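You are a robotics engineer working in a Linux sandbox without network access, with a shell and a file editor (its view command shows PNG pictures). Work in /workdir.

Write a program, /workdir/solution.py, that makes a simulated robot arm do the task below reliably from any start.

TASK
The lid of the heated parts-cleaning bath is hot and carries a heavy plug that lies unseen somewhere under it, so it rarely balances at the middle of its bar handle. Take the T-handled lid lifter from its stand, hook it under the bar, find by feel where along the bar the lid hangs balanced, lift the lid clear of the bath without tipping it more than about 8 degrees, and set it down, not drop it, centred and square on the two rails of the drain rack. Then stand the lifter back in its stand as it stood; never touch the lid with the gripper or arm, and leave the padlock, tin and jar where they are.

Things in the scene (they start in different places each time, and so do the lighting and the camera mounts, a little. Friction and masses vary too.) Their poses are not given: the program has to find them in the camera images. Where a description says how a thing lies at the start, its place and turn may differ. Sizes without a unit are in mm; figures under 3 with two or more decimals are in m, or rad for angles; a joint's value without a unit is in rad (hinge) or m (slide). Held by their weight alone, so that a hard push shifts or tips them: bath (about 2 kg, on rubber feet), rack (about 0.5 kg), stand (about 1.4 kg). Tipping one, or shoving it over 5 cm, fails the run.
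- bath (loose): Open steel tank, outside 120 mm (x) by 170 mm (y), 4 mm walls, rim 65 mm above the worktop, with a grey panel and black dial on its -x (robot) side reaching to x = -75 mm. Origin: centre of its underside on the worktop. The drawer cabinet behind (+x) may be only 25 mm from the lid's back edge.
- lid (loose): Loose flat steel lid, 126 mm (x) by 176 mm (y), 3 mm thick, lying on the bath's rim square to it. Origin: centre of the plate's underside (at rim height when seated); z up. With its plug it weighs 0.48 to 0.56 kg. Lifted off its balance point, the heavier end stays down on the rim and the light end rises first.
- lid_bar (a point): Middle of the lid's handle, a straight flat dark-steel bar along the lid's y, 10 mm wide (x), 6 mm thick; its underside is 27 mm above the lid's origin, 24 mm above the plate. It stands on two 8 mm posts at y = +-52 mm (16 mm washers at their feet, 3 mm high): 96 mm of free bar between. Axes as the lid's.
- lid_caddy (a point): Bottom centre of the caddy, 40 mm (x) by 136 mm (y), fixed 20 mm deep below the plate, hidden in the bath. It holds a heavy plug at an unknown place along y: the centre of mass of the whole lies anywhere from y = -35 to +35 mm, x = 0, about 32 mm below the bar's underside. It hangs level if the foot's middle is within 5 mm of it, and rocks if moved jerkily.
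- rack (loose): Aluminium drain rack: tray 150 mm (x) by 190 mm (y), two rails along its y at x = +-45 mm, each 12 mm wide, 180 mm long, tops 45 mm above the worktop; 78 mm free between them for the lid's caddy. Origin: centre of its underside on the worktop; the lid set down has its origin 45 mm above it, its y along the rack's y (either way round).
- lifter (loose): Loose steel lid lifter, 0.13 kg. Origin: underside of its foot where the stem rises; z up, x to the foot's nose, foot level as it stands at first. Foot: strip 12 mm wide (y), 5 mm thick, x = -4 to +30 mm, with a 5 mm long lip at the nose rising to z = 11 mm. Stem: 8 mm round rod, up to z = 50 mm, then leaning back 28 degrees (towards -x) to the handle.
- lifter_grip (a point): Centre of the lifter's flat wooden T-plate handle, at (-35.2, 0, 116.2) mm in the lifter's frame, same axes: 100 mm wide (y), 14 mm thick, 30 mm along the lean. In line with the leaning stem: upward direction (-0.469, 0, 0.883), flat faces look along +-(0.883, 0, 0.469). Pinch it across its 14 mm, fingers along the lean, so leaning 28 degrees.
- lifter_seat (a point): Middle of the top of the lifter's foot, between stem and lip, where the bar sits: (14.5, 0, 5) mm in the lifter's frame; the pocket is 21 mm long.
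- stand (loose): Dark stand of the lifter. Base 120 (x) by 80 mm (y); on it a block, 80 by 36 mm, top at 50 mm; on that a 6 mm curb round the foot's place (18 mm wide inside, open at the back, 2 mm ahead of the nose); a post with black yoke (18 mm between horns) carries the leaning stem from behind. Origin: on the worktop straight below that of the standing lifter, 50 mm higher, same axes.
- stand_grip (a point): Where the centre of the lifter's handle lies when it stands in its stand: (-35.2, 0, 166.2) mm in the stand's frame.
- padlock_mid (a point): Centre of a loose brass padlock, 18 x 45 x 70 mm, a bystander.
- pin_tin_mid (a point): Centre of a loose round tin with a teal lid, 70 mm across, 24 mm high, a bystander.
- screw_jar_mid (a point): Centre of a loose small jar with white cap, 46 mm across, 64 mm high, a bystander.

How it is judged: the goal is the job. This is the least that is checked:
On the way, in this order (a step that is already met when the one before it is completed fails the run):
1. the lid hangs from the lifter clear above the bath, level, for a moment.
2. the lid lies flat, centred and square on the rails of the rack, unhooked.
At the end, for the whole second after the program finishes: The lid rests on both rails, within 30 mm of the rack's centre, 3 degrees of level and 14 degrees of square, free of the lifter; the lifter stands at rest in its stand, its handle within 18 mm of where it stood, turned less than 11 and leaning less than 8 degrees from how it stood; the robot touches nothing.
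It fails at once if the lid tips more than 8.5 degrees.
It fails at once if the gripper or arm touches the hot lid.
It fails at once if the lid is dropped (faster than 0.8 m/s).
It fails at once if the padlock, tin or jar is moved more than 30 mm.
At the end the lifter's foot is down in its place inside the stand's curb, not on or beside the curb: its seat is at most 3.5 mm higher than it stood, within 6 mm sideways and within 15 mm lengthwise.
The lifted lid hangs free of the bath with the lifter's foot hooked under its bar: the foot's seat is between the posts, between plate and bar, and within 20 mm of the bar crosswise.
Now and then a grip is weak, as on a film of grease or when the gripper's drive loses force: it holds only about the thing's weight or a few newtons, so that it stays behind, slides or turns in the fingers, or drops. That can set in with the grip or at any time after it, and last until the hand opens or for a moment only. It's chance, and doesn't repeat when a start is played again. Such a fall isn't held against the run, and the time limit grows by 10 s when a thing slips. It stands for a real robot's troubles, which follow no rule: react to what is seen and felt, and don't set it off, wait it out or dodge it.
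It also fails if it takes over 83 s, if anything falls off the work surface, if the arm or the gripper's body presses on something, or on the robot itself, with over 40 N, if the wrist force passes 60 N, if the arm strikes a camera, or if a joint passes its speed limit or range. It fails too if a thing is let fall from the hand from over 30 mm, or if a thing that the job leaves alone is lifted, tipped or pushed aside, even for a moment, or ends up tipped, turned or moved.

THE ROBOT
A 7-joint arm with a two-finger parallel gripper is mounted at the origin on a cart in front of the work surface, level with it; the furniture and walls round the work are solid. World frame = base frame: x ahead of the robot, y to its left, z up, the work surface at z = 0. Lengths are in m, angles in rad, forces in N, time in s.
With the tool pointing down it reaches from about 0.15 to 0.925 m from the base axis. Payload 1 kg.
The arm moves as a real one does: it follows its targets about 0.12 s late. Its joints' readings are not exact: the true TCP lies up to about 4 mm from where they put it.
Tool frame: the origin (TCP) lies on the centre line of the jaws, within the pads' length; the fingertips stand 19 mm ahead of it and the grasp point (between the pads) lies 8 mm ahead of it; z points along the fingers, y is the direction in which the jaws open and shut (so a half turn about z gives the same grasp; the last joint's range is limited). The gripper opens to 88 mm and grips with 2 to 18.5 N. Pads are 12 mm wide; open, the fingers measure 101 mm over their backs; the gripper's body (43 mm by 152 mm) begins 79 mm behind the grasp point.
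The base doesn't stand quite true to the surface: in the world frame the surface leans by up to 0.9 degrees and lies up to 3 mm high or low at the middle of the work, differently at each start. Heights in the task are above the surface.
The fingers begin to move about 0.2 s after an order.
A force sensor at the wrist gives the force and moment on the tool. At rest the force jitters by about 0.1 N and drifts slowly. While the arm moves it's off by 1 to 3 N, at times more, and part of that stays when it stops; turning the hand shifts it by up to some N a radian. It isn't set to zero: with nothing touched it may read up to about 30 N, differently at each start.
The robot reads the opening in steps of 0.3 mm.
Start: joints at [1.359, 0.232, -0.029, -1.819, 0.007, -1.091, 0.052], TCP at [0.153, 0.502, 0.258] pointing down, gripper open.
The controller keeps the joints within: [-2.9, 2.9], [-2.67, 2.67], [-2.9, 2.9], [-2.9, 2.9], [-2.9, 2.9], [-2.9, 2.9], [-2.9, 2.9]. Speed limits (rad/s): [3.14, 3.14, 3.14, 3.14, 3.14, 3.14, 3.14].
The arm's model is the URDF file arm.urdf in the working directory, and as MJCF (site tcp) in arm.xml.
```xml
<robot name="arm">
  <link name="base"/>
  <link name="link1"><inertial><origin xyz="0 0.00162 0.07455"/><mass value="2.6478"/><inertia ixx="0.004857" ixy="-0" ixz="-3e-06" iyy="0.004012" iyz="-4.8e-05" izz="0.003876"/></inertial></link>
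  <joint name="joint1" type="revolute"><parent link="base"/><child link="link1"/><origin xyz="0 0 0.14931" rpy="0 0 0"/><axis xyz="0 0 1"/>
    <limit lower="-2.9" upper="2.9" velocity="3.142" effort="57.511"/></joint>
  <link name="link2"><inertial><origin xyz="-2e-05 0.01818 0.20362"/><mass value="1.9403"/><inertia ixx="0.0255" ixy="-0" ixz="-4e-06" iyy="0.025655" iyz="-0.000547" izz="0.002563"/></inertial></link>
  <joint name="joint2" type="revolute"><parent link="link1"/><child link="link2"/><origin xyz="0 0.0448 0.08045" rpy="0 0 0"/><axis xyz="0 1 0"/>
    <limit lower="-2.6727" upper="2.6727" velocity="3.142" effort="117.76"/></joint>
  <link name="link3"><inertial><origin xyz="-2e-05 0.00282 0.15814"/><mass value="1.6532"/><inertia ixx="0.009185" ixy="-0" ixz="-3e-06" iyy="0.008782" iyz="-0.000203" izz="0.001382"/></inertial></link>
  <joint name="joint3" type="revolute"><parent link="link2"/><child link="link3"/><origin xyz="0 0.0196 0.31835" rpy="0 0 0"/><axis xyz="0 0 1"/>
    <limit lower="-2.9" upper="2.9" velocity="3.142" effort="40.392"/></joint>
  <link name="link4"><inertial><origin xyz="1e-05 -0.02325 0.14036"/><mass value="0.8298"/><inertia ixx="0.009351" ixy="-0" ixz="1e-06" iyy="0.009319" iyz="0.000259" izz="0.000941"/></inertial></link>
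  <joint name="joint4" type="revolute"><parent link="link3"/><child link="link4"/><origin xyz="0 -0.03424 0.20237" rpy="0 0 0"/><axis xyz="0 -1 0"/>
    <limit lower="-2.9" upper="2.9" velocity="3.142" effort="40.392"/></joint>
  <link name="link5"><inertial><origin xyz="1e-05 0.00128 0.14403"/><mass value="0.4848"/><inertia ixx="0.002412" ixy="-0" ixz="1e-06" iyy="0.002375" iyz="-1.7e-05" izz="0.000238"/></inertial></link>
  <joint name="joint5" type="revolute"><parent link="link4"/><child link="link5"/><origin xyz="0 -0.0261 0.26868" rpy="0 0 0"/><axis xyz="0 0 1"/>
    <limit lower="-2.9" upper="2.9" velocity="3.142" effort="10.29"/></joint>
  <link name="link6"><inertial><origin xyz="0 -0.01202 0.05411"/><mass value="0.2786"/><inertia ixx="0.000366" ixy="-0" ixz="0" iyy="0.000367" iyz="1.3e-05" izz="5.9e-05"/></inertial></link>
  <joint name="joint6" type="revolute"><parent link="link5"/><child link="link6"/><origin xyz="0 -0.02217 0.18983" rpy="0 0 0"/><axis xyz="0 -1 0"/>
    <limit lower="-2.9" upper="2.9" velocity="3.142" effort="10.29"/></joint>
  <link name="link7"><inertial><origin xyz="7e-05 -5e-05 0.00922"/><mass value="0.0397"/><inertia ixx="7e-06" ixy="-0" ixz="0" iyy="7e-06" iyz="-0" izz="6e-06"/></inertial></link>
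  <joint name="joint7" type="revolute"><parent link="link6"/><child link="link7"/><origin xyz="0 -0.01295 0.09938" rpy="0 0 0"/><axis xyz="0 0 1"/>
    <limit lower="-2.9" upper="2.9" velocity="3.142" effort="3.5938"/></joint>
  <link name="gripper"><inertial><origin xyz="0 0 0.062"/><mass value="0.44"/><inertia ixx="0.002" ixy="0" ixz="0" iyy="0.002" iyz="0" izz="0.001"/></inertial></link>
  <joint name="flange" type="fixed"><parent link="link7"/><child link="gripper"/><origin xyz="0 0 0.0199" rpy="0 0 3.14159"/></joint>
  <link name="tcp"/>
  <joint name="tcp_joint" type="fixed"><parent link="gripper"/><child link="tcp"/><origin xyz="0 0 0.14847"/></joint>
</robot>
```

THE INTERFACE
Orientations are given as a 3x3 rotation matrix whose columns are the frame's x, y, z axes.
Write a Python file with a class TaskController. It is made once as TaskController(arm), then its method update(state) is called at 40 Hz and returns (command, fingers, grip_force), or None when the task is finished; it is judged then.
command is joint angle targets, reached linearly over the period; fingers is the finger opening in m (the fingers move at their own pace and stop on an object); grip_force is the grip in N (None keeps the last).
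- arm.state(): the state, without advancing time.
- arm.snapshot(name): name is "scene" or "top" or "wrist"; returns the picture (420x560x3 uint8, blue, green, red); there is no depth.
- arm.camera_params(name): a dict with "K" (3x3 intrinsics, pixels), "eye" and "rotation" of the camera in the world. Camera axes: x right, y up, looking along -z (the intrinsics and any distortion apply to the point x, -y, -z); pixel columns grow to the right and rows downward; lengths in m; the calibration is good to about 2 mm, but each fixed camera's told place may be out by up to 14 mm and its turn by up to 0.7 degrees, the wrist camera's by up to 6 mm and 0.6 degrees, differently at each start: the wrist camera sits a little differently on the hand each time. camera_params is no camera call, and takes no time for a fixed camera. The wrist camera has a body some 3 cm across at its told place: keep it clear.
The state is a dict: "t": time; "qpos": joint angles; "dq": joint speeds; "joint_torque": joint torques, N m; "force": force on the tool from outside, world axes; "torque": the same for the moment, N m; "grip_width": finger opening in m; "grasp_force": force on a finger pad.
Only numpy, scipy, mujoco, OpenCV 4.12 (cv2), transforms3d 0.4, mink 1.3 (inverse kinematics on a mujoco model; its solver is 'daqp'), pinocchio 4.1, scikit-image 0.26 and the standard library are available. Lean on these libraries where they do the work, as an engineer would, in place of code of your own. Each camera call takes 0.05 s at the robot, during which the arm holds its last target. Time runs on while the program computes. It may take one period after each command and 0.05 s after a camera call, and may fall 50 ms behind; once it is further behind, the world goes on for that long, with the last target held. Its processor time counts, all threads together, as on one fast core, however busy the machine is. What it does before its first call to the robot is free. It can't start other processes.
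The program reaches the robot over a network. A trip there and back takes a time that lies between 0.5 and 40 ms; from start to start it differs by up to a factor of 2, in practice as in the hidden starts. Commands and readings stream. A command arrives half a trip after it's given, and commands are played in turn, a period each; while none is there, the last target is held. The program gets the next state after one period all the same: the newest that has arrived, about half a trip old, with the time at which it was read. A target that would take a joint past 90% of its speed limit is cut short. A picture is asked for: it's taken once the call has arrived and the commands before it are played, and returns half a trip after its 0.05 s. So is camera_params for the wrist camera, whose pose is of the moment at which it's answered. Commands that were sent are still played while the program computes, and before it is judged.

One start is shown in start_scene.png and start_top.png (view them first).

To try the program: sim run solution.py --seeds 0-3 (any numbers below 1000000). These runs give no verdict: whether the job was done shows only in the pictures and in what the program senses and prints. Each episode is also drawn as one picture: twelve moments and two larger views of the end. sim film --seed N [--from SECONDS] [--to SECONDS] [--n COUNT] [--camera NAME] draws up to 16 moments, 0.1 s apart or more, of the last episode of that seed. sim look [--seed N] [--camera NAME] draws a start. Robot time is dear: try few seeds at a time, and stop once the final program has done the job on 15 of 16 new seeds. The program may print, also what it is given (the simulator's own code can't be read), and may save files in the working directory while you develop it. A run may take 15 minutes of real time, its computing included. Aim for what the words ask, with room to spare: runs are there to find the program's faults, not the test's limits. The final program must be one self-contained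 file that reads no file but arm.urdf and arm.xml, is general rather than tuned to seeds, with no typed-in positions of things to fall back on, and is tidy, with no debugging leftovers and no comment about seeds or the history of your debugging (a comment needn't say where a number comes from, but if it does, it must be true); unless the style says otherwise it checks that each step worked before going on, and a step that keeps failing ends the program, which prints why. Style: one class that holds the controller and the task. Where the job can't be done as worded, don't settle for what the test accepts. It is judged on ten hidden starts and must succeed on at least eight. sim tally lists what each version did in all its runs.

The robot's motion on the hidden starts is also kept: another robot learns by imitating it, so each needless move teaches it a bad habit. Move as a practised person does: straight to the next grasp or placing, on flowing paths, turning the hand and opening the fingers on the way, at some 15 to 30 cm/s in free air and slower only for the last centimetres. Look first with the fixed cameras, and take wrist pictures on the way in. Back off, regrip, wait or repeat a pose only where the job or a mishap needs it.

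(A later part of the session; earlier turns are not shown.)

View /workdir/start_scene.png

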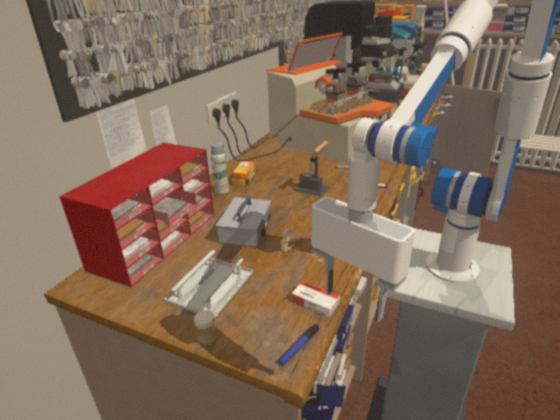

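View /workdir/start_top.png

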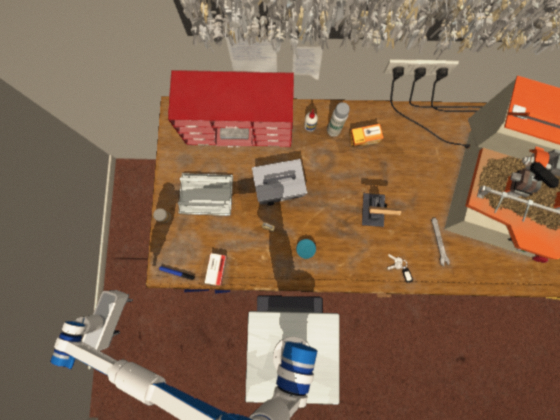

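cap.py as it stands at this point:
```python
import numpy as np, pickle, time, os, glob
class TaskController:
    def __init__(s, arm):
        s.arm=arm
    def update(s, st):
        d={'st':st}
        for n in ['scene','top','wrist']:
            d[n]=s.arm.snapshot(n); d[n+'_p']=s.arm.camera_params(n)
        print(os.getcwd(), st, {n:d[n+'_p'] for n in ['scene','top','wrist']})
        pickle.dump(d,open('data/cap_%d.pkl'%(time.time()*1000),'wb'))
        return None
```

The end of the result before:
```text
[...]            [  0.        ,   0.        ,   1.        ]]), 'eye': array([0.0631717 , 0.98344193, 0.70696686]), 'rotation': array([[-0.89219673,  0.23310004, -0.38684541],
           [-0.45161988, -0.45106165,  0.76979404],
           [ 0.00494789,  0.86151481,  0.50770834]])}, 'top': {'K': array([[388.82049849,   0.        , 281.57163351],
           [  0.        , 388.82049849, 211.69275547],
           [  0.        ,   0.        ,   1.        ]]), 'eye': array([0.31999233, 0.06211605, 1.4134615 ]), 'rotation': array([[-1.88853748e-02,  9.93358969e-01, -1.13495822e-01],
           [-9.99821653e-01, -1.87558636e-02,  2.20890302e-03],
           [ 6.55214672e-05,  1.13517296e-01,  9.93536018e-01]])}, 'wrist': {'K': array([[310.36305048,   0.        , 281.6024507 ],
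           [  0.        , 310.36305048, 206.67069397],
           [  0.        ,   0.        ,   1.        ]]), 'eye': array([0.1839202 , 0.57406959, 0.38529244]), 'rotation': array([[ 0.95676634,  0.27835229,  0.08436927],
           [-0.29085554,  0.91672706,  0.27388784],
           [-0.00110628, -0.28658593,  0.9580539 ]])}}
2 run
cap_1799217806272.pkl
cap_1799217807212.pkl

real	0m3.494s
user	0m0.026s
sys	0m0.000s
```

```bash
cd /workdir; sed -i '/print(/d' cap.py; sim run cap.py --seeds 2-15 >/dev/null; i=0; for f in $(ls data/cap_1*); do mv $f data/c$i.pkl; i=$((i+1)); done; ls data
cat > v.py <<'E'
import pickle,cv2,numpy as np
D=[pickle.load(open(f'data/c{i}.pkl','rb')) for i in range(16)]
for k in range(2):
    t=[cv2.resize(d['top'][90:300,130:480],None,fx=2,fy=2,interpolation=cv2.INTER_CUBIC) for d in D[8*k:8*k+8]]
    cv2.imwrite(f'pics/t{k}.png',np.vstack([np.hstack(t[i:i+2]) for i in range(0,8,2)]))
t=[cv2.resize(d['scene'][110:360,130:400],None,fx=1.5,fy=1.5,interpolation=cv2.INTER_CUBIC) for d in D]
cv2.imwrite(f'pics/s.png',np.vstack([np.hstack(t[i:i+4]) for i in range(0,16,4)]))
E
python v.py
```

View /workdir/pics/t0.png

View /workdir/pics/t1.png

View /workdir/pics/s.png

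```text
c0.pkl
c1.pkl
c10.pkl
c11.pkl
c12.pkl
c13.pkl
c14.pkl
c15.pkl
c2.pkl
c3.pkl
c4.pkl
c5.pkl
c6.pkl
c7.pkl
c8.pkl
c9.pkl
```

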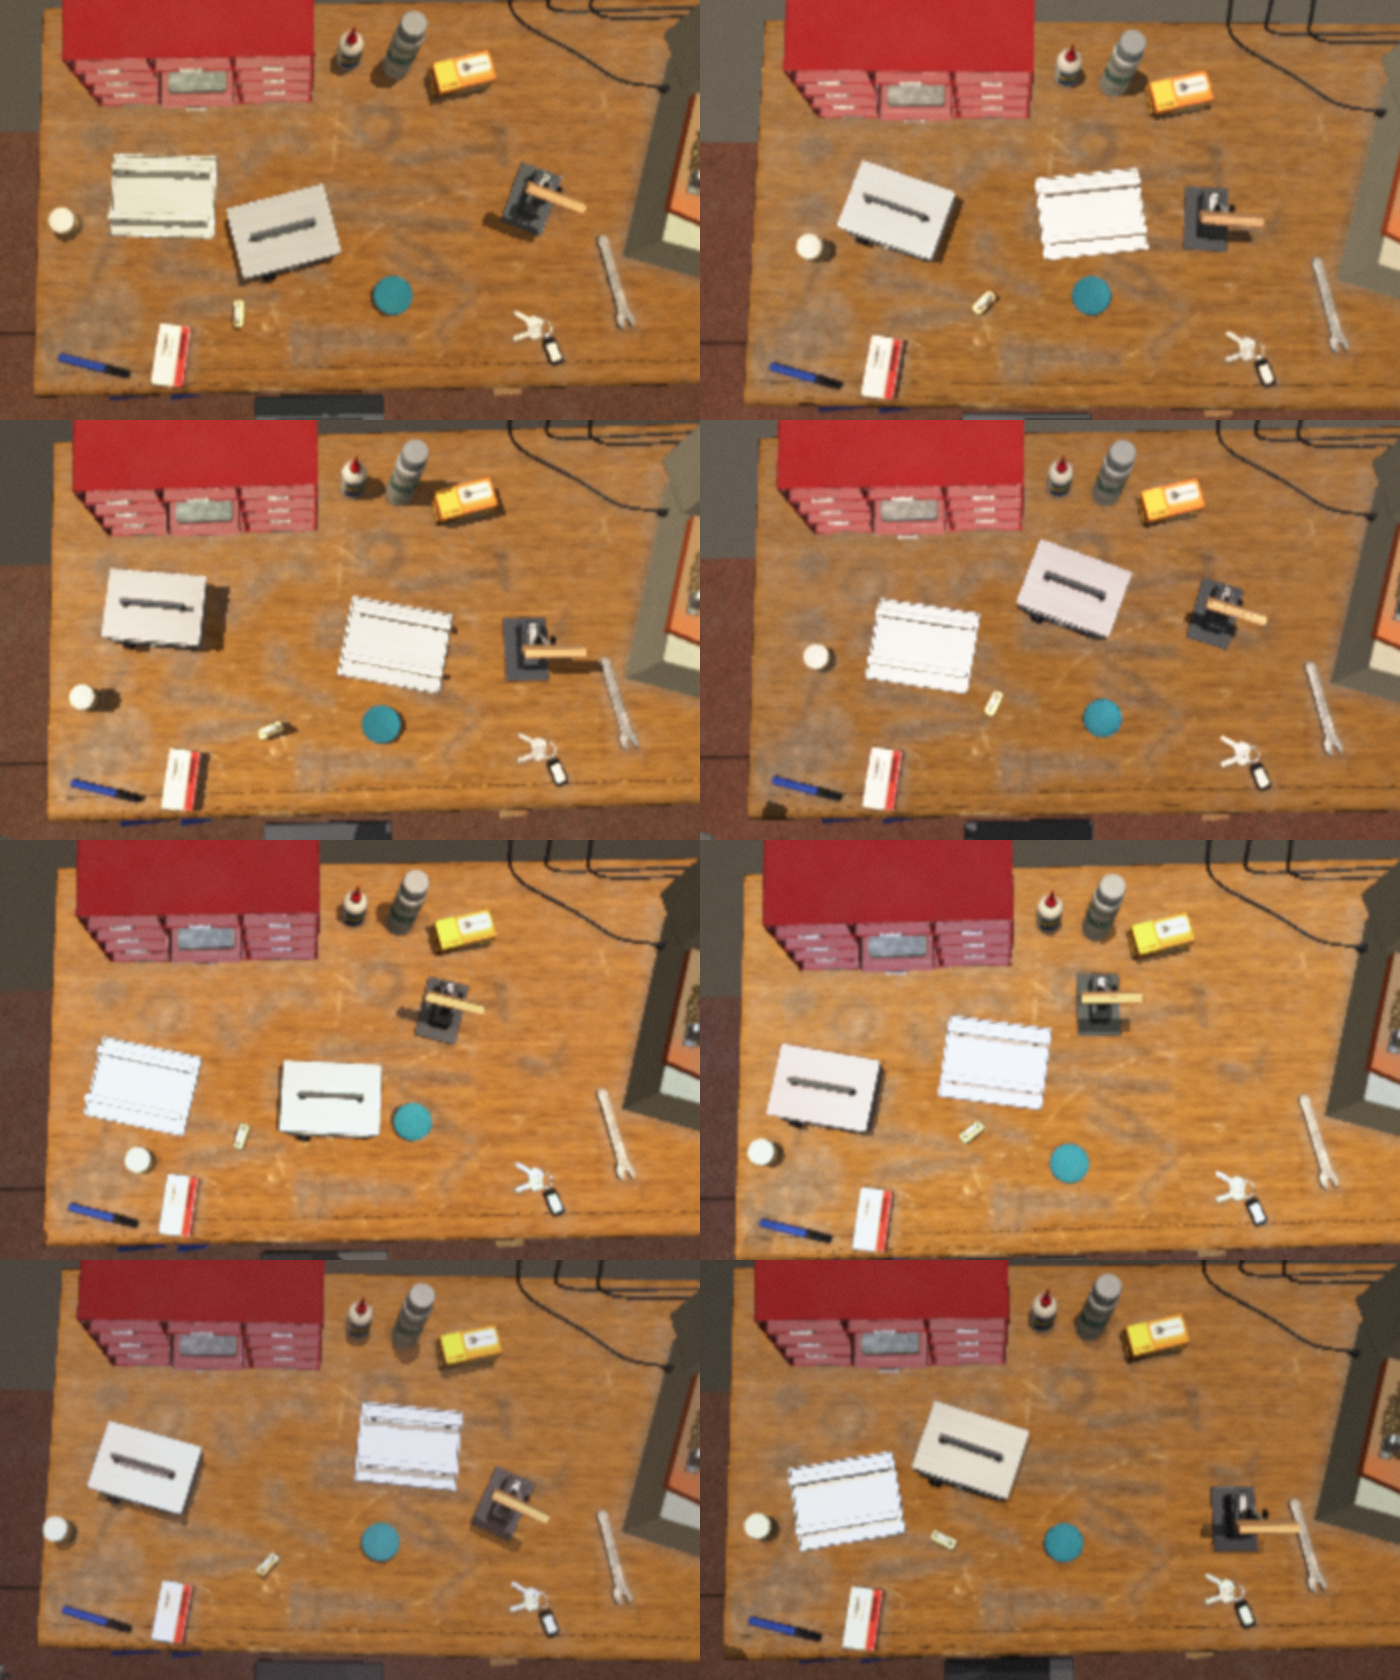

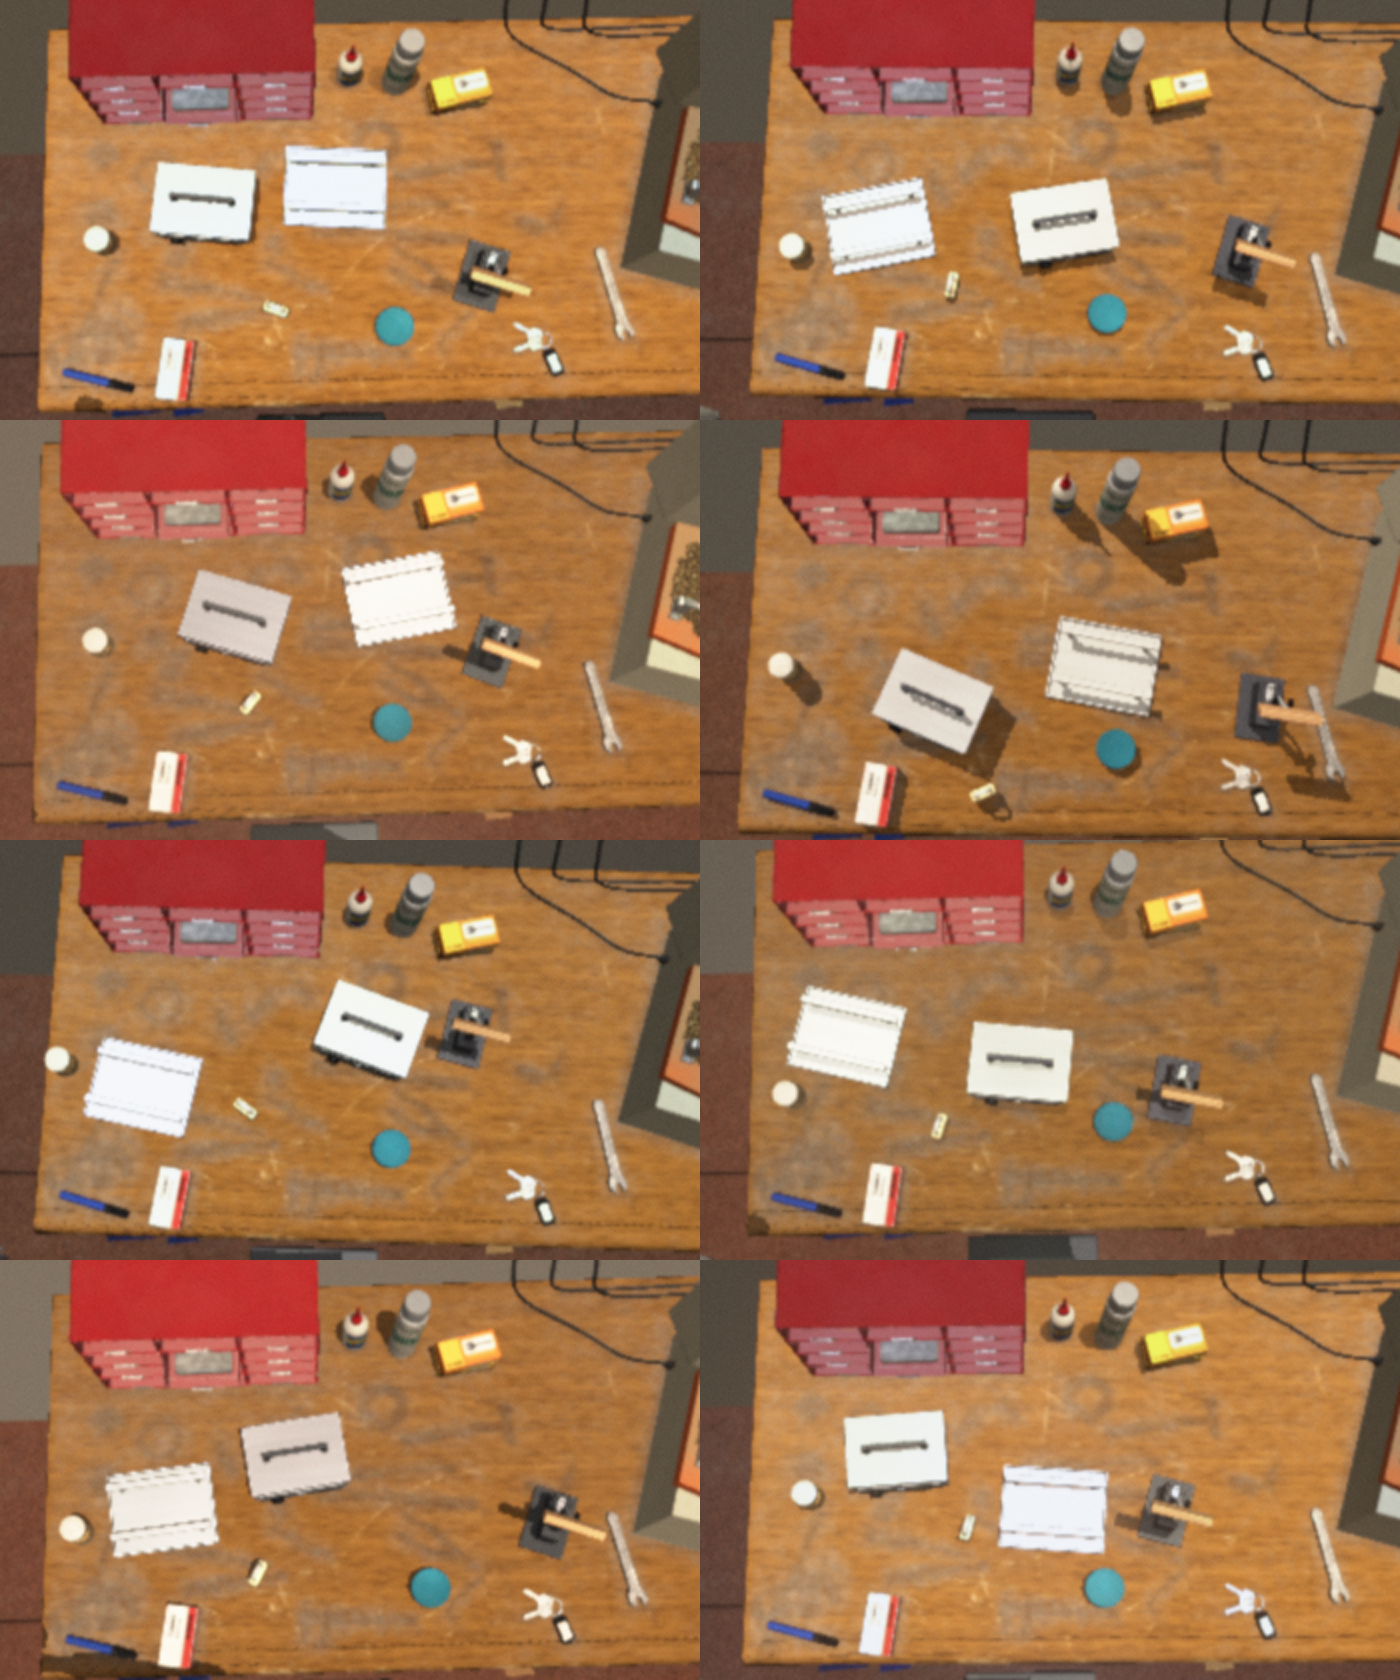

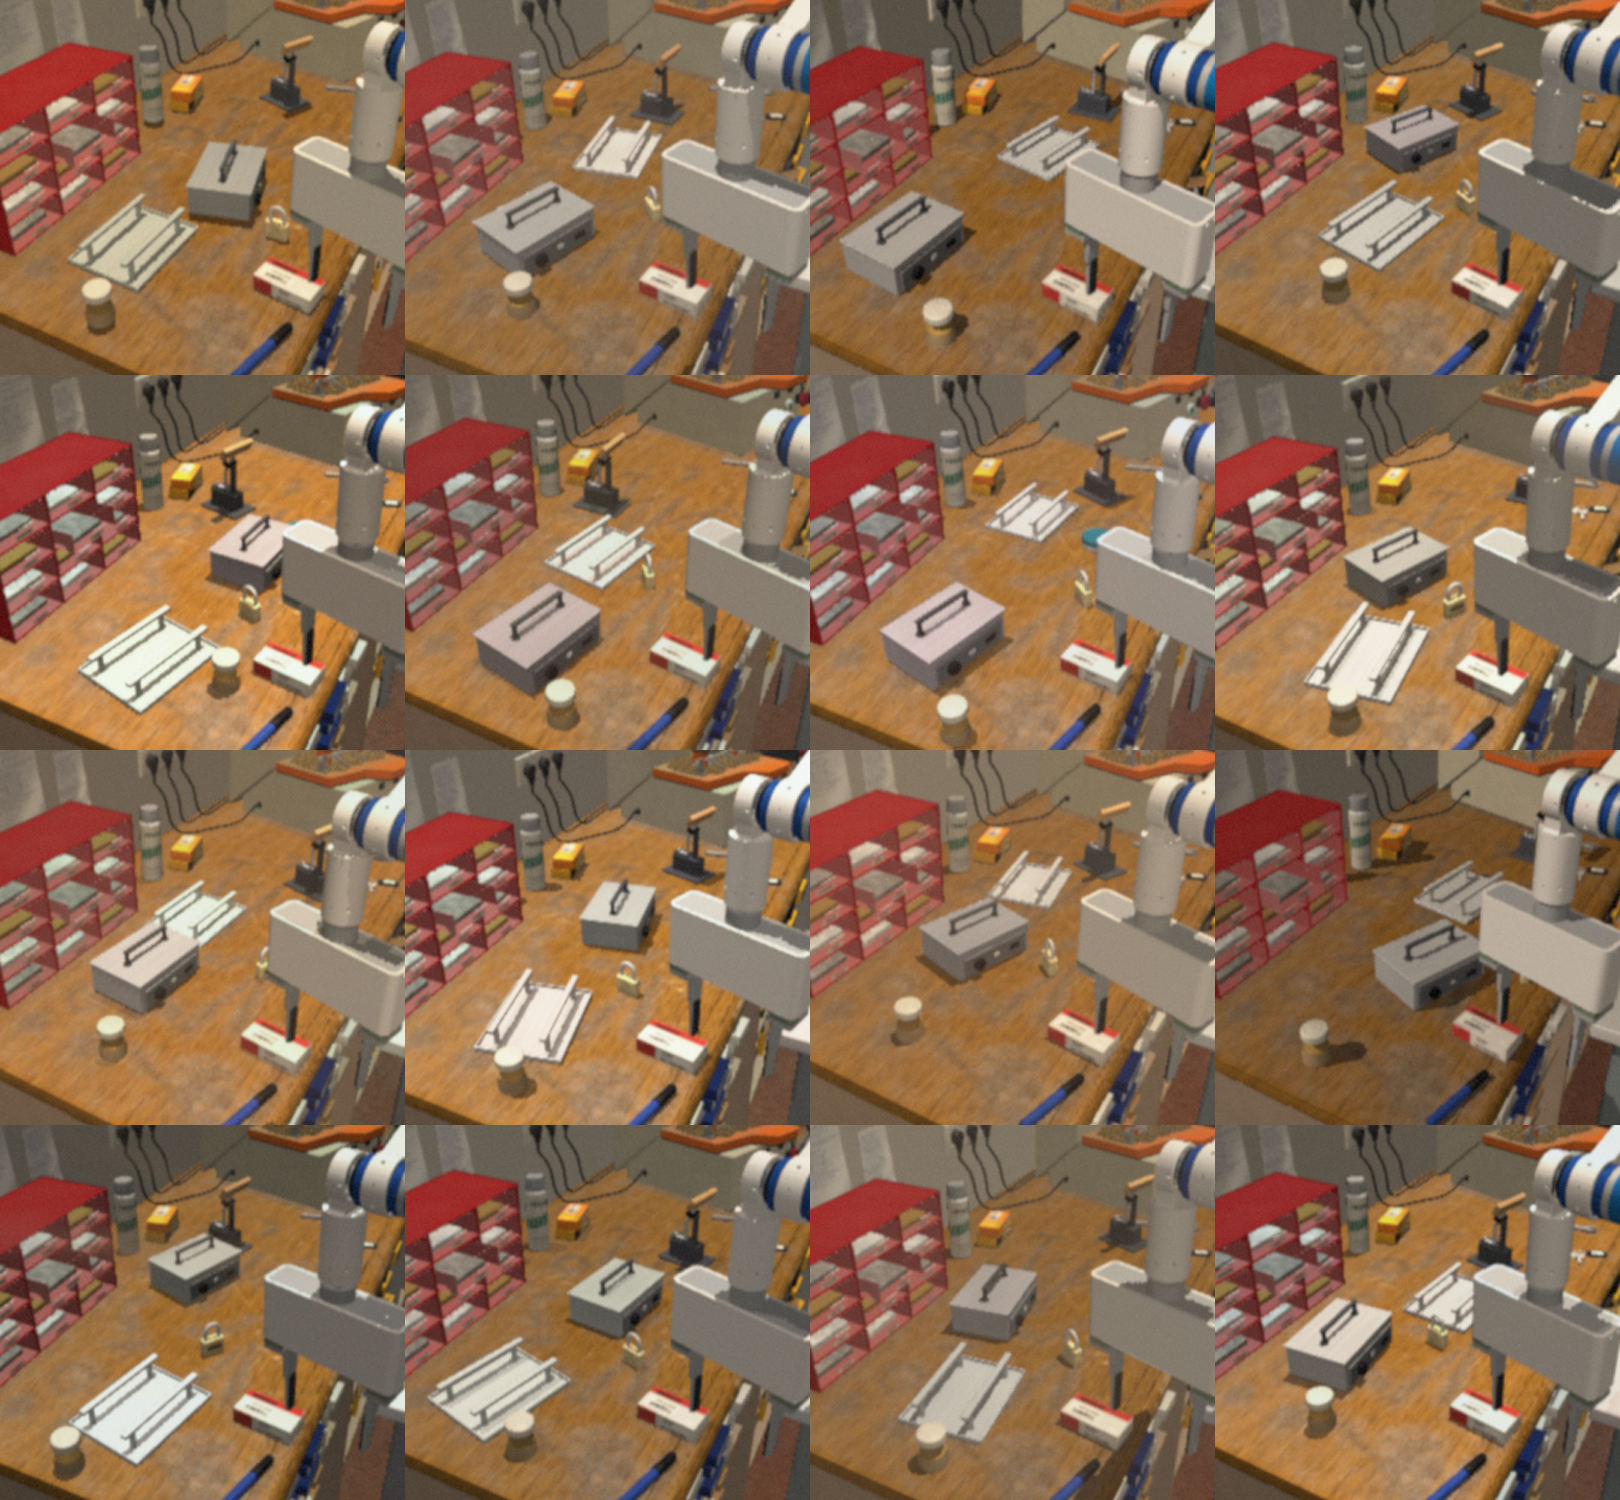

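```bash
cd /workdir; cat > k.py <<'E'
import pickle,cv2,numpy as np,mujoco,time
np.set_printoptions(precision=4,suppress=True,linewidth=150)
m=mujoco.MjModel.from_xml_path('arm.xml');dd=mujoco.MjData(m)
D=[pickle.load(open(f'data/c{i}.pkl','rb')) for i in range(16)]
for d in D[:5]:
    dd.qpos[:]=d['st']['qpos'];mujoco.mj_kinematics(m,dd)
    p=dd.site_xpos[0];R=dd.site_xmat[0].reshape(3,3);w=d['wrist_p']
    print(R.T@(w['eye']-p),(R.T@w['rotation']).ravel(), w['K'].ravel()[[0,2,5]])
print(R)
t=[d['wrist'] for d in D[:6]]
cv2.imwrite(f'pics/w.png',np.vstack([np.hstack(t[i:i+3]) for i in range(0,6,3)]))
t=[cv2.resize(d['wrist'][240:420,80:440],None,fx=4,fy=4,interpolation=cv2.INTER_CUBIC) for d in D[:2]]
cv2.imwrite(f'pics/w2.png',np.vstack(t))
E
python k.py
```

View /workdir/pics/w.png

View /workdir/pics/w2.png

```text
[ 0.0778  0.0087 -0.1278] [ 0.0006  0.9581  0.2863  1.     -0.0009  0.0007  0.0009  0.2863 -0.9581] [310.3631 281.6025 206.6707]
[ 0.0778  0.0087 -0.1278] [ 0.0006  0.9581  0.2863  1.     -0.0009  0.0007  0.0009  0.2863 -0.9581] [310.3631 281.6025 206.6707]
[ 0.0778  0.0087 -0.1278] [ 0.0006  0.9581  0.2863  1.     -0.0008  0.0007  0.001   0.2863 -0.9581] [310.3631 281.6025 206.6707]
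[ 0.0778  0.0087 -0.1278] [ 0.0006  0.9581  0.2863  1.     -0.0009  0.0007  0.0009  0.2863 -0.9581] [310.3631 281.6025 206.6707]
[ 0.0778  0.0087 -0.1278] [ 0.0006  0.9581  0.2863  1.     -0.0008  0.0007  0.0009  0.2863 -0.9581] [310.3631 281.6025 206.6707]
[[ 0.2914  0.9566 -0.0004]
 [ 0.9566 -0.2914 -0.0008]
 [-0.0008 -0.0001 -1.    ]]
```

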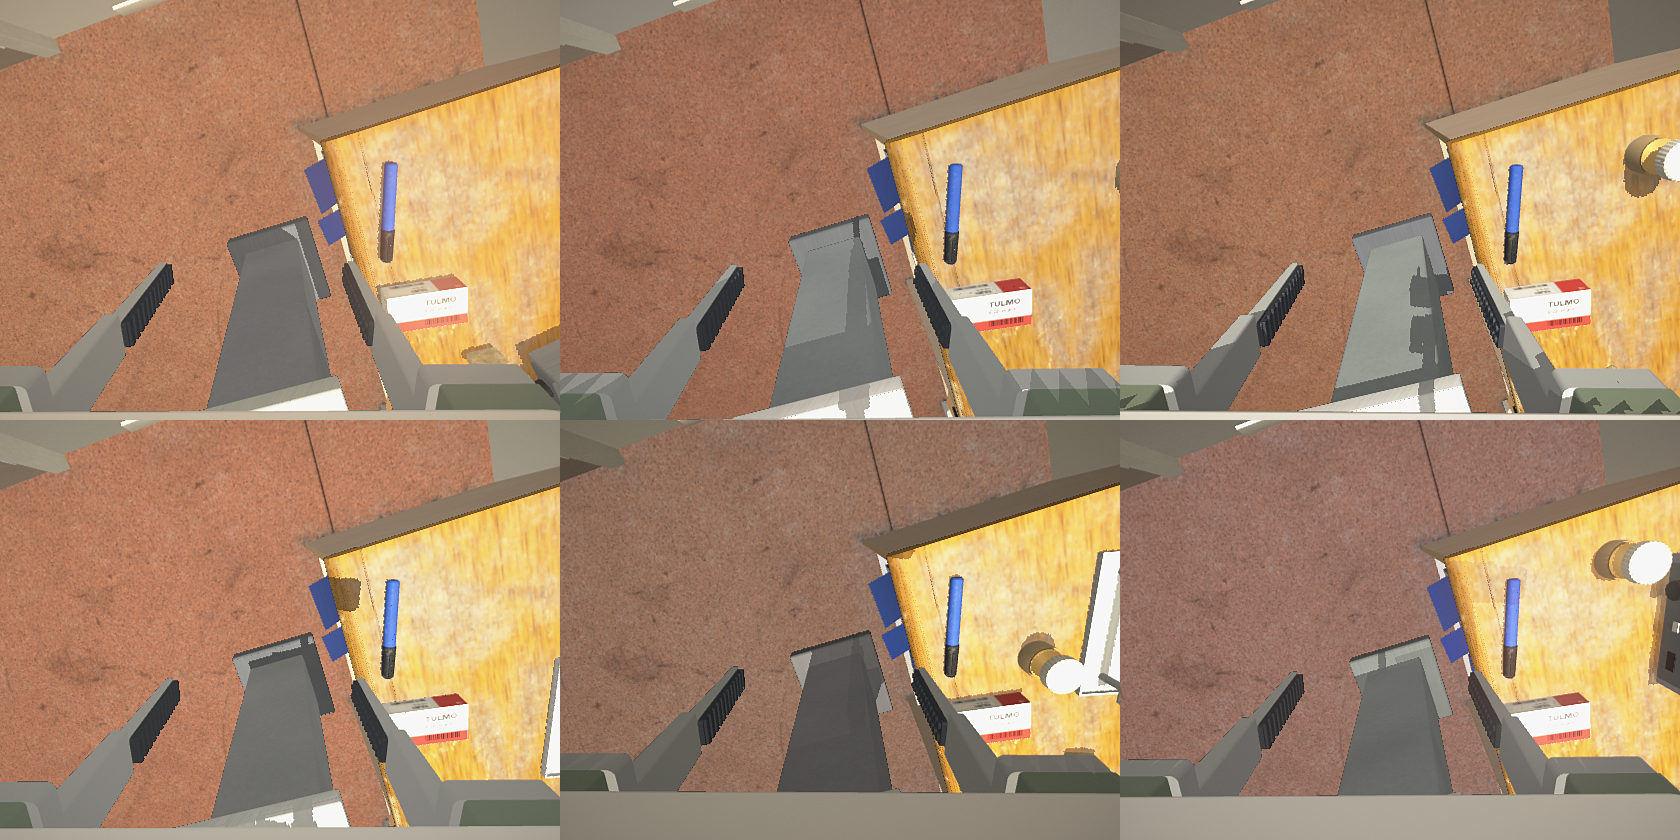

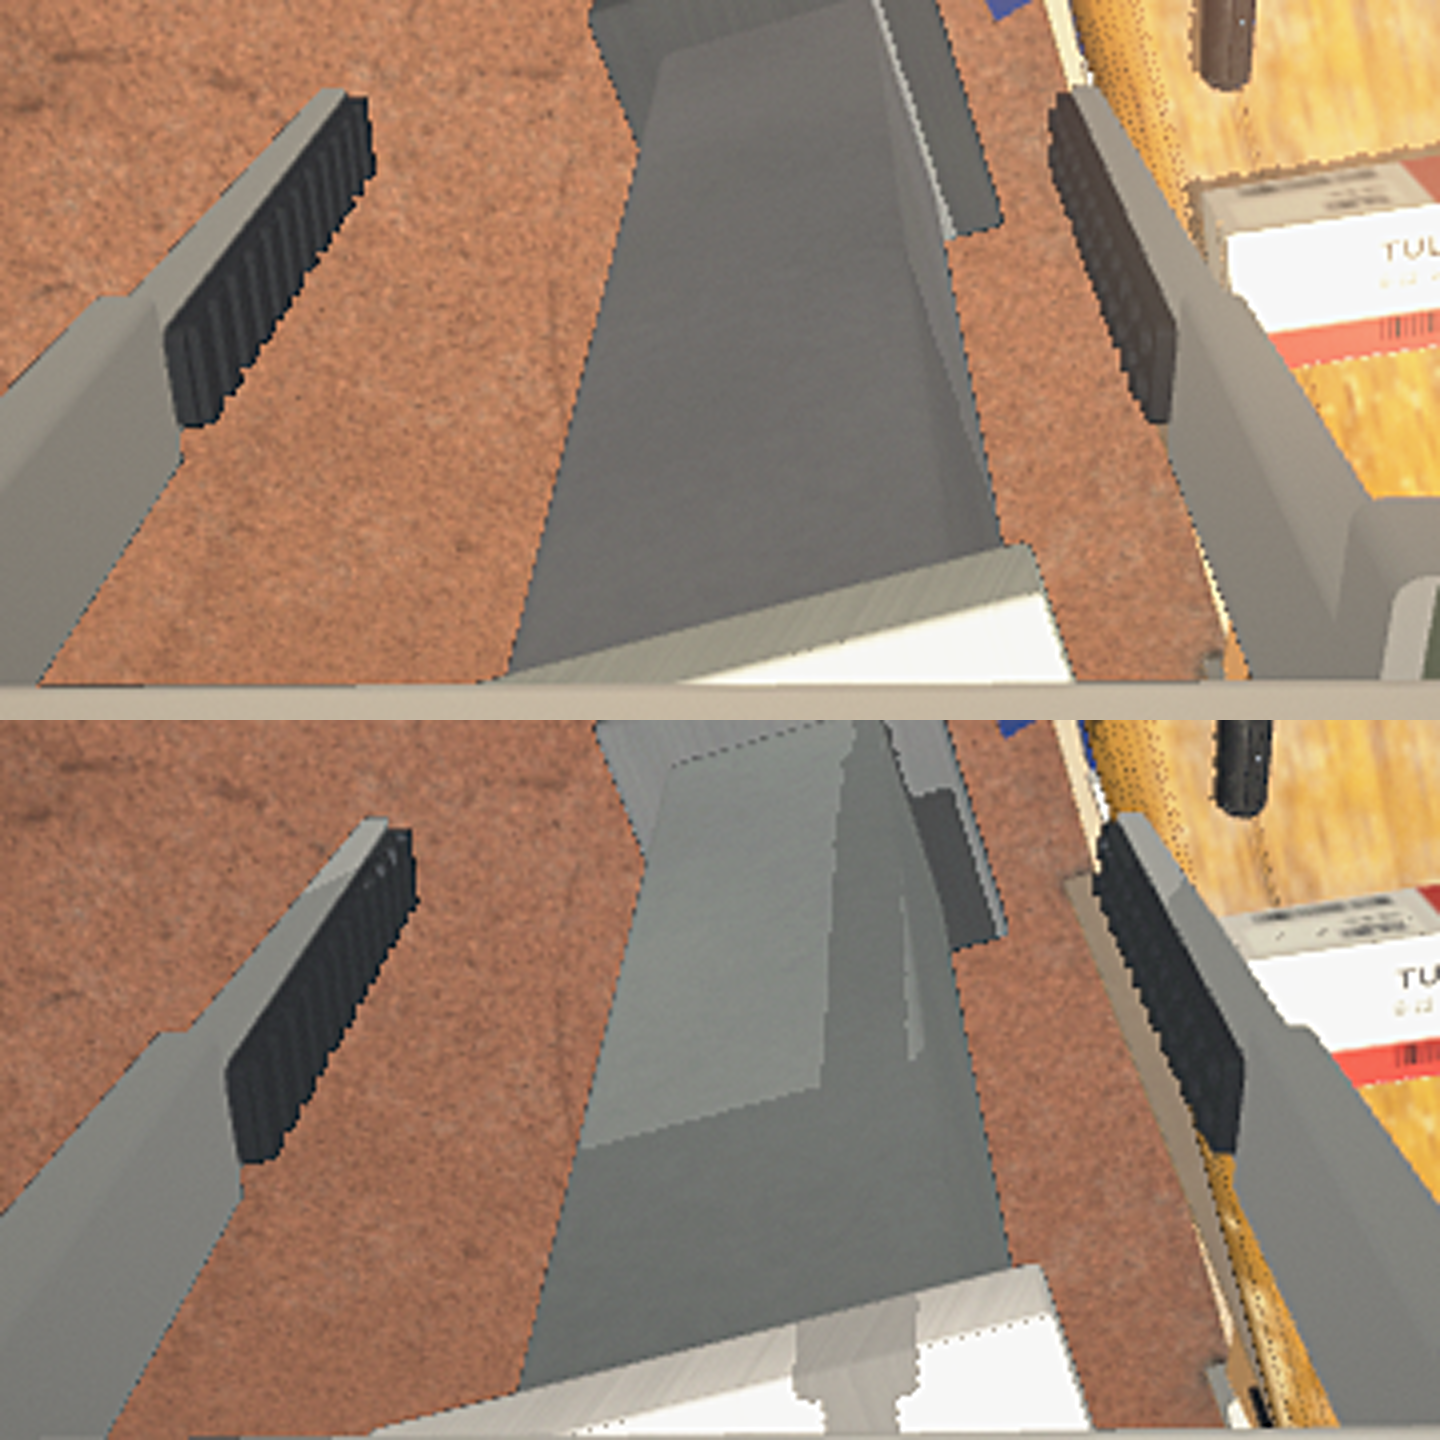

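```bash
cd /workdir; cat > coarse.py <<'E'
import pickle,cv2,numpy as np,time
FLIP=np.diag([1.,-1,-1])
def plan_view(img,K,T,z,lo,hi,cell):
    """rows = x, cols = y"""
    Rw=T[:3,:3].T; 
    H=K@Rw@np.column_stack([[0,cell,0],[cell,0,0],np.array([lo[0],lo[1],z])-T[:3,3]])
    n=np.round((np.array(hi)-lo)/cell).astype(int)
    return cv2.warpPerspective(img,H,(int(n[1]),int(n[0])),flags=cv2.INTER_LINEAR|cv2.WARP_INVERSE_MAP)
def rect(half,yaw,cell,n):
    x,y=np.mgrid[-n:n+1,-n:n+1]*cell
    u=np.cos(yaw)*x+np.sin(yaw)*y; v=-np.sin(yaw)*x+np.cos(yaw)*y
    return (np.clip((half[0]-abs(u))/cell+.5,0,1)*np.clip((half[1]-abs(v))/cell+.5,0,1)).astype(np.float32)
def feats(img):
    f=img.astype(np.float32)+1
    v=f.max(2); sat=1-f.min(2)/v
    grey=np.clip((0.45-sat)/0.2,0,1)
    wood=(f[...,2]>f[...,1])&(f[...,1]>1.25*f[...,0])
    ref=np.median(v[wood])
    bright=np.clip((v/ref-0.65)/0.25,0,1)
    return np.dstack([grey*bright,np.clip((0.6-sat)/0.2,0,1)*np.clip((0.85-v/ref)/0.2,0,1),(1-grey)*bright])
if __name__=='__main__':
  out=[]
  for i in range(16):
    d=pickle.load(open(f'data/c{i}.pkl','rb'));p=d['top_p'];K=p['K'];T=np.eye(4);T[:3,:3]=p['rotation']@FLIP;T[:3,3]=p['eye']
    t0=time.process_time()
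    F=feats(d['top']); cell=.004; lo=np.array([.15,-.6]);hi=np.array([.85,.65])
    res={}
    img=d['top'].copy()
    for name,z,half in [('lid',.068,(.063,.088)),('rack',.005,(.075,.095)),('stand',.008,(.06,.04))]:
        V=plan_view(F,K,T,z,lo,hi,cell)
        best=(-9,)
        n=36
        if name=='lid': Vb=plan_view(F,K,T,.095,lo,hi,cell)
        for yaw in np.radians(np.arange(-45,46,5)):
            a=rect(half,yaw,cell,n);ring=rect(np.add(half,.012),yaw,cell,n)-a; edge=a-rect(np.add(half,-.012),yaw,cell,n)
            k=.5*a/a.sum()+.5*edge/edge.sum()-ring/ring.sum()
            s=cv2.filter2D(V[...,1 if name=='stand' else 0],-1,k)
            if name=='lid':
                b=rect((.005,.05),yaw,cell,n);r=rect((.03,.05),yaw,cell,n)-rect((.012,.05),yaw,cell,n)
                s+=cv2.filter2D(Vb[...,0],-1,.7*(r/r.sum()-b/b.sum()))
            if name=='rack':
                c=((res['lid'][1]-lo)/cell).astype(int); cv2.circle(s,(int(c[1]),int(c[0])),25,-1,-1)
            j=np.unravel_index(s.argmax(),s.shape)
            if s[j]>best[0]: best=(s[j],lo+np.array(j)*cell,yaw)
        res[name]=best
        c,s_=np.cos(best[2]),np.sin(best[2])
        P=np.array([[*(best[1]+np.array([[c,-s_],[s_,c]])@(np.array(half)*sg)),z] for sg in [(1,1),(1,-1),(-1,-1),(-1,1)]])
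        q=(P-T[:3,3])@T[:3,:3]@K.T;q=q[:,:2]/q[:,2:]
        cv2.polylines(img,[np.round(q*16).astype(np.int32)],True,(0,255,0),1,cv2.LINE_AA,4)
    print(i,{k:(round(float(v[0]),2),v[1].round(3).tolist(),int(round(np.degrees(v[2])))) for k,v in res.items()},round(time.process_time()-t0,2))
    out.append(img[90:300,130:480])
  cv2.imwrite('pics/o.png',np.vstack([np.hstack(out[i:i+4]) for i in range(0,16,4)]))
E
python coarse.py
```

View /workdir/pics/o.png

```text
0 {'lid': (0.86, [0.498, 0.096], 15), 'rack': (0.79, [0.574, 0.316], -5), 'stand': (0.48, [0.15, 0.116], 0)} 0.28
1 {'lid': (0.78, [0.578, 0.256], -20), 'rack': (0.72, [0.582, -0.096], 5), 'stand': (0.54, [0.574, -0.308], -5)} 0.2
2 {'lid': (0.83, [0.618, 0.324], -5), 'rack': (0.75, [0.546, -0.116], -15), 'stand': (0.46, [0.53, -0.36], 0)} 0.2
3 {'lid': (1.04, [0.63, -0.08], -20), 'rack': (0.71, [0.538, 0.2], -10), 'stand': (0.49, [0.594, -0.352], -20)} 0.21
4 {'lid': (1.19, [0.478, 0.0], -5), 'rack': (0.76, [0.518, 0.352], -15), 'stand': (0.68, [0.646, -0.212], -15)} 0.21
5 {'lid': (1.35, [0.518, 0.36], -10), 'rack': (0.82, [0.562, 0.06], -10), 'stand': (0.68, [0.662, -0.132], 0)} 0.2
6 {'lid': (1.21, [0.55, 0.332], -15), 'rack': (0.68, [0.614, -0.152], -5), 'stand': (0.71, [0.51, -0.328], -25)} 0.2
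7 {'lid': (1.18, [0.586, 0.084], -20), 'rack': (0.69, [0.51, 0.316], 10), 'stand': (0.71, [0.466, -0.392], 0)} 0.2
8 {'lid': (1.25, [0.59, 0.216], -5), 'rack': (0.73, [0.626, -0.028], -5), 'stand': (0.73, [0.45, -0.292], -20)} 0.2
9 {'lid': (1.09, [0.558, -0.036], 10), 'rack': (0.73, [0.558, 0.308], 10), 'stand': (0.67, [0.514, -0.368], -20)} 0.21
10 {'lid': (0.77, [0.586, 0.16], -20), 'rack': (0.76, [0.626, -0.148], 10), 'stand': (0.52, [0.15, 0.104], 0)} 0.2
11 {'lid': (0.9, [0.438, 0.18], -25), 'rack': (0.8, [0.514, -0.128], -10), 'stand': (0.55, [0.438, -0.408], -5)} 0.21
12 {'lid': (0.81, [0.606, -0.064], -20), 'rack': (0.68, [0.502, 0.356], -10), 'stand': (0.55, [0.502, -0.588], -15)} 0.2
13 {'lid': (0.68, [0.534, 0.04], -5), 'rack': (0.61, [0.602, 0.36], -15), 'stand': (0.35, [0.226, 0.1], 0)} 0.2
14 {'lid': (0.85, [0.606, 0.08], 10), 'rack': (0.73, [0.522, 0.328], 5), 'stand': (0.64, [0.486, -0.376], -20)} 0.21
15 {'lid': (1.14, [0.598, 0.256], 5), 'rack': (0.75, [0.502, -0.024], -5), 'stand': (0.62, [0.494, -0.228], -15)} 0.2
```

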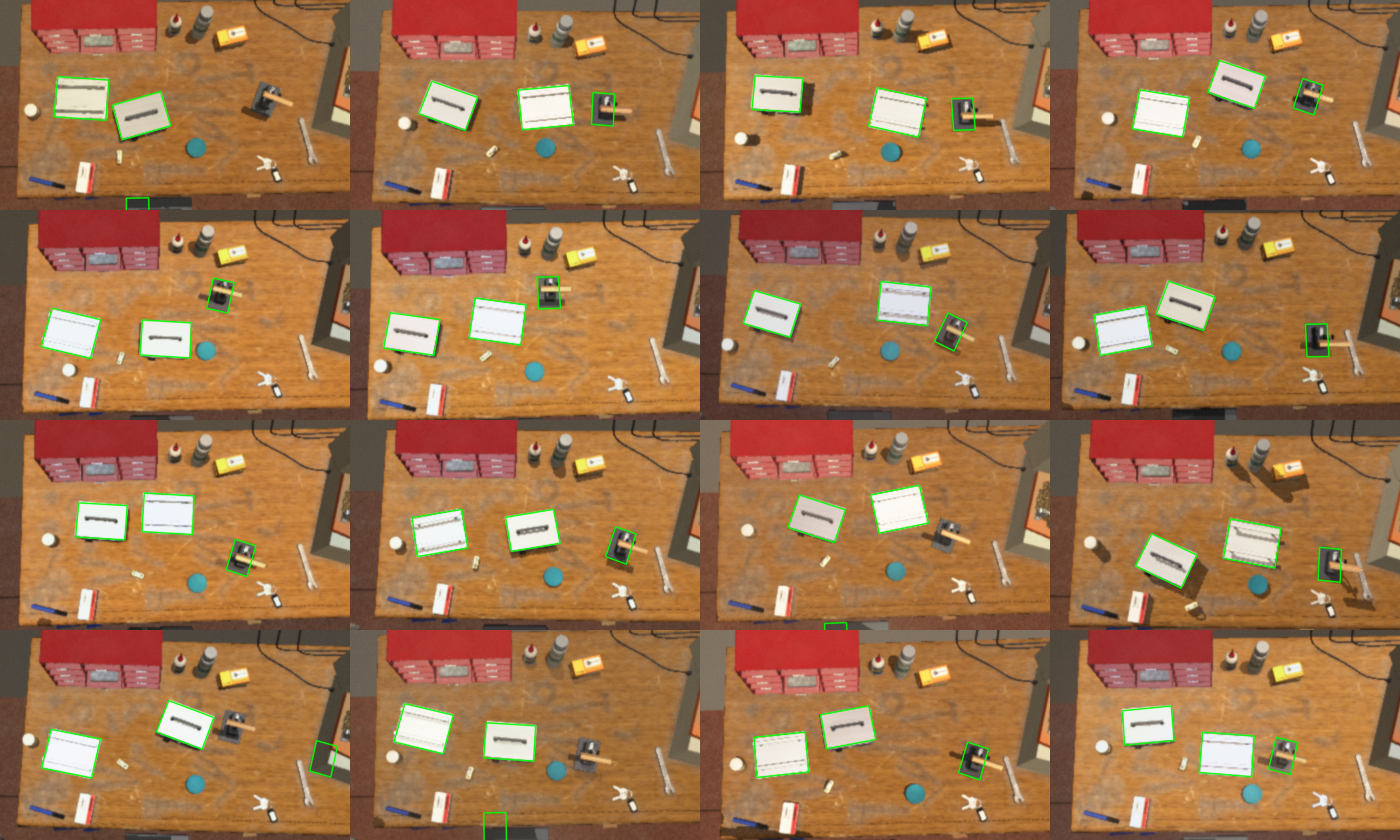

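```bash
cd /workdir; cat > coarse2.py <<'E'
import pickle,cv2,numpy as np,time
from coarse import plan_view,FLIP
def rect(c,half,yaw,cell,n):
    x,y=np.mgrid[-n:n+1,-n:n+1]*cell
    u=np.cos(yaw)*x+np.sin(yaw)*y-c; v=-np.sin(yaw)*x+np.cos(yaw)*y
    return (np.clip((half[0]-abs(u))/cell+.5,0,1)*np.clip((half[1]-abs(v))/cell+.5,0,1)).astype(np.float32)
def feats(img):
    f=img.astype(np.float32)+1
    b,g,r=cv2.split(f)
    warm=(r-b)/r
    wood=(r>g)&(g>1.25*b)&(r<1.9*g)
    ref=np.median(r[wood]); w=np.median(warm[wood])
    grey=np.clip((.8*w-warm)/(.3*w),0,1)
    light=r/ref
    return dict(grey=grey,pale=grey*np.clip((light-.6)/.3,0,1),dark=np.clip((.8-light)/.3,0,1),light=np.clip(light,0,1.5))
# feature,z,centre x,inner half,outer half,weight
TPL={'lid':[('pale',.068,0,(.063,.088),(.075,.1),1.),('light',.095,0,(.005,.05),(.025,.05),-1.)],
 'rack':[('pale',.005,0,(.075,.095),(.087,.107),1.)],
 'stand':[('grey',.008,0,(.06,.04),(.075,.055),1.),('dark',.03,0,(.05,.03),(.075,.055),.7),('light',.175,-.03,(.008,.05),(.025,.05),1.)]}
def search(F,K,T,name,lo,hi,yaws,cell=.004):
    n=int(.14/cell)
    Vs=[plan_view(F[t[0]],K,T,t[1],lo,hi,cell) for t in TPL[name]]
    S=[]
    for yaw in yaws:
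        s=0
        for V,(f,z,c,h1,h2,w) in zip(Vs,TPL[name]):
            a=rect(c,h1,yaw,cell,n);r=rect(c,h2,yaw,cell,n)-a
            s=s+cv2.filter2D(V,-1,w*(a/a.sum()-r/r.sum()),borderType=cv2.BORDER_REPLICATE)
        S.append(s)
    return np.array(S)
if __name__=='__main__':
  out=[]
  for i in range(16):
    d=pickle.load(open(f'data/c{i}.pkl','rb'));p=d['top_p'];K=p['K'];T=np.eye(4);T[:3,:3]=p['rotation']@FLIP;T[:3,3]=p['eye']
    t0=time.process_time()
    F=feats(d['top']); cell=.004; lo=np.array([.15,-.65]);hi=np.array([.85,.65])
    res={}
    img=d['top'].copy();yaws=np.radians(np.arange(-45,46,5))
    for name in TPL:
        S=search(F,K,T,name,lo,hi,yaws);s=S.max(0)
        if name=='rack':
            c=((res['lid'][2]-lo)/cell).astype(int); cv2.circle(s,(int(c[1]),int(c[0])),25,-1,-1)
        j=np.unravel_index(s.argmax(),s.shape);yaw=yaws[S[:,j[0],j[1]].argmax()];sc=s[j]
        cv2.circle(s,(int(j[1]),int(j[0])),15,-1,-1)
        res[name]=(sc,s.max(),lo+np.array(j)*cell,yaw)
        c,s_=np.cos(yaw),np.sin(yaw);z=TPL[name][0][1];half=TPL[name][0][3]
        P=np.array([[*(res[name][2]+np.array([[c,-s_],[s_,c]])@(np.array(half)*sg)),z] for sg in [(1,1),(1,-1),(-1,-1),(-1,1)]])
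        q=(P-T[:3,3])@T[:3,:3]@K.T;q=q[:,:2]/q[:,2:]
        cv2.polylines(img,[np.round(q*16).astype(np.int32)],True,(0,255,0),1,cv2.LINE_AA,4)
    print(i,{k:(round(float(v[0]),2),round(float(v[1]),2),v[2].round(3).tolist(),int(round(np.degrees(v[3])))) for k,v in res.items()},round(time.process_time()-t0,2))
    out.append(img[90:300,130:480])
  cv2.imwrite('pics/o.png',np.vstack([np.hstack(out[i:i+4]) for i in range(0,16,4)]))
E
python coarse2.py
```

```text
0 {'lid': (1.28, 0.77, [0.494, 0.094], 15), 'rack': (0.8, 0.43, [0.574, 0.314], -5), 'stand': (1.26, 0.95, [0.554, -0.358], -25)} 0.29
1 {'lid': (1.1, 0.67, [0.582, 0.258], -20), 'rack': (0.71, 0.53, [0.582, -0.098], 5), 'stand': (1.51, 0.98, [0.57, -0.306], -5)} 0.27
2 {'lid': (1.12, 0.84, [0.618, 0.326], -5), 'rack': (0.76, 0.47, [0.546, -0.118], -15), 'stand': (1.43, 1.0, [0.526, -0.358], 0)} 0.28
3 {'lid': (1.24, 0.72, [0.63, -0.078], -20), 'rack': (0.72, 0.4, [0.538, 0.198], -10), 'stand': (1.37, 0.97, [0.59, -0.346], -20)} 0.27
4 {'lid': (1.21, 0.55, [0.478, 0.002], -5), 'rack': (0.74, 0.39, [0.518, 0.35], -15), 'stand': (1.51, 0.96, [0.646, -0.214], -15)} 0.27
5 {'lid': (1.27, 0.64, [0.518, 0.362], -10), 'rack': (0.78, 0.4, [0.562, 0.062], -10), 'stand': (1.48, 1.02, [0.662, -0.134], 0)} 0.28
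6 {'lid': (1.21, 0.65, [0.55, 0.334], -15), 'rack': (0.61, 0.34, [0.618, -0.154], -5), 'stand': (1.39, 0.95, [0.51, -0.33], -25)} 0.27
7 {'lid': (1.36, 0.73, [0.586, 0.086], -20), 'rack': (0.72, 0.33, [0.51, 0.314], 10), 'stand': (1.43, 0.99, [0.466, -0.39], 0)} 0.27
8 {'lid': (1.18, 0.61, [0.59, 0.218], -5), 'rack': (0.7, 0.36, [0.626, -0.026], -5), 'stand': (1.48, 0.96, [0.446, -0.29], -20)} 0.27
9 {'lid': (1.26, 0.71, [0.558, -0.034], 10), 'rack': (0.75, 0.38, [0.558, 0.31], 10), 'stand': (1.45, 1.0, [0.51, -0.366], -20)} 0.28
10 {'lid': (1.13, 0.61, [0.586, 0.154], -20), 'rack': (0.75, 0.48, [0.626, -0.146], 10), 'stand': (1.35, 0.84, [0.518, -0.314], -25)} 0.27
11 {'lid': (1.16, 0.74, [0.438, 0.178], -25), 'rack': (0.81, 0.48, [0.514, -0.126], -10), 'stand': (1.3, 0.95, [0.438, -0.406], -10)} 0.27
12 {'lid': (1.04, 0.79, [0.606, -0.066], -20), 'rack': (0.71, 0.37, [0.502, 0.354], -10), 'stand': (1.34, 0.88, [0.614, -0.246], -10)} 0.27
13 {'lid': (1.0, 0.64, [0.534, 0.038], -5), 'rack': (0.6, 0.49, [0.602, 0.362], -15), 'stand': (1.2, 0.89, [0.486, -0.242], -15)} 0.27
14 {'lid': (1.14, 0.58, [0.606, 0.082], 10), 'rack': (0.71, 0.48, [0.522, 0.33], 5), 'stand': (1.36, 0.99, [0.482, -0.374], -20)} 0.27
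15 {'lid': (1.08, 0.57, [0.598, 0.258], 5), 'rack': (0.7, 0.34, [0.502, -0.026], -5), 'stand': (1.38, 0.92, [0.494, -0.226], -15)} 0.27
```

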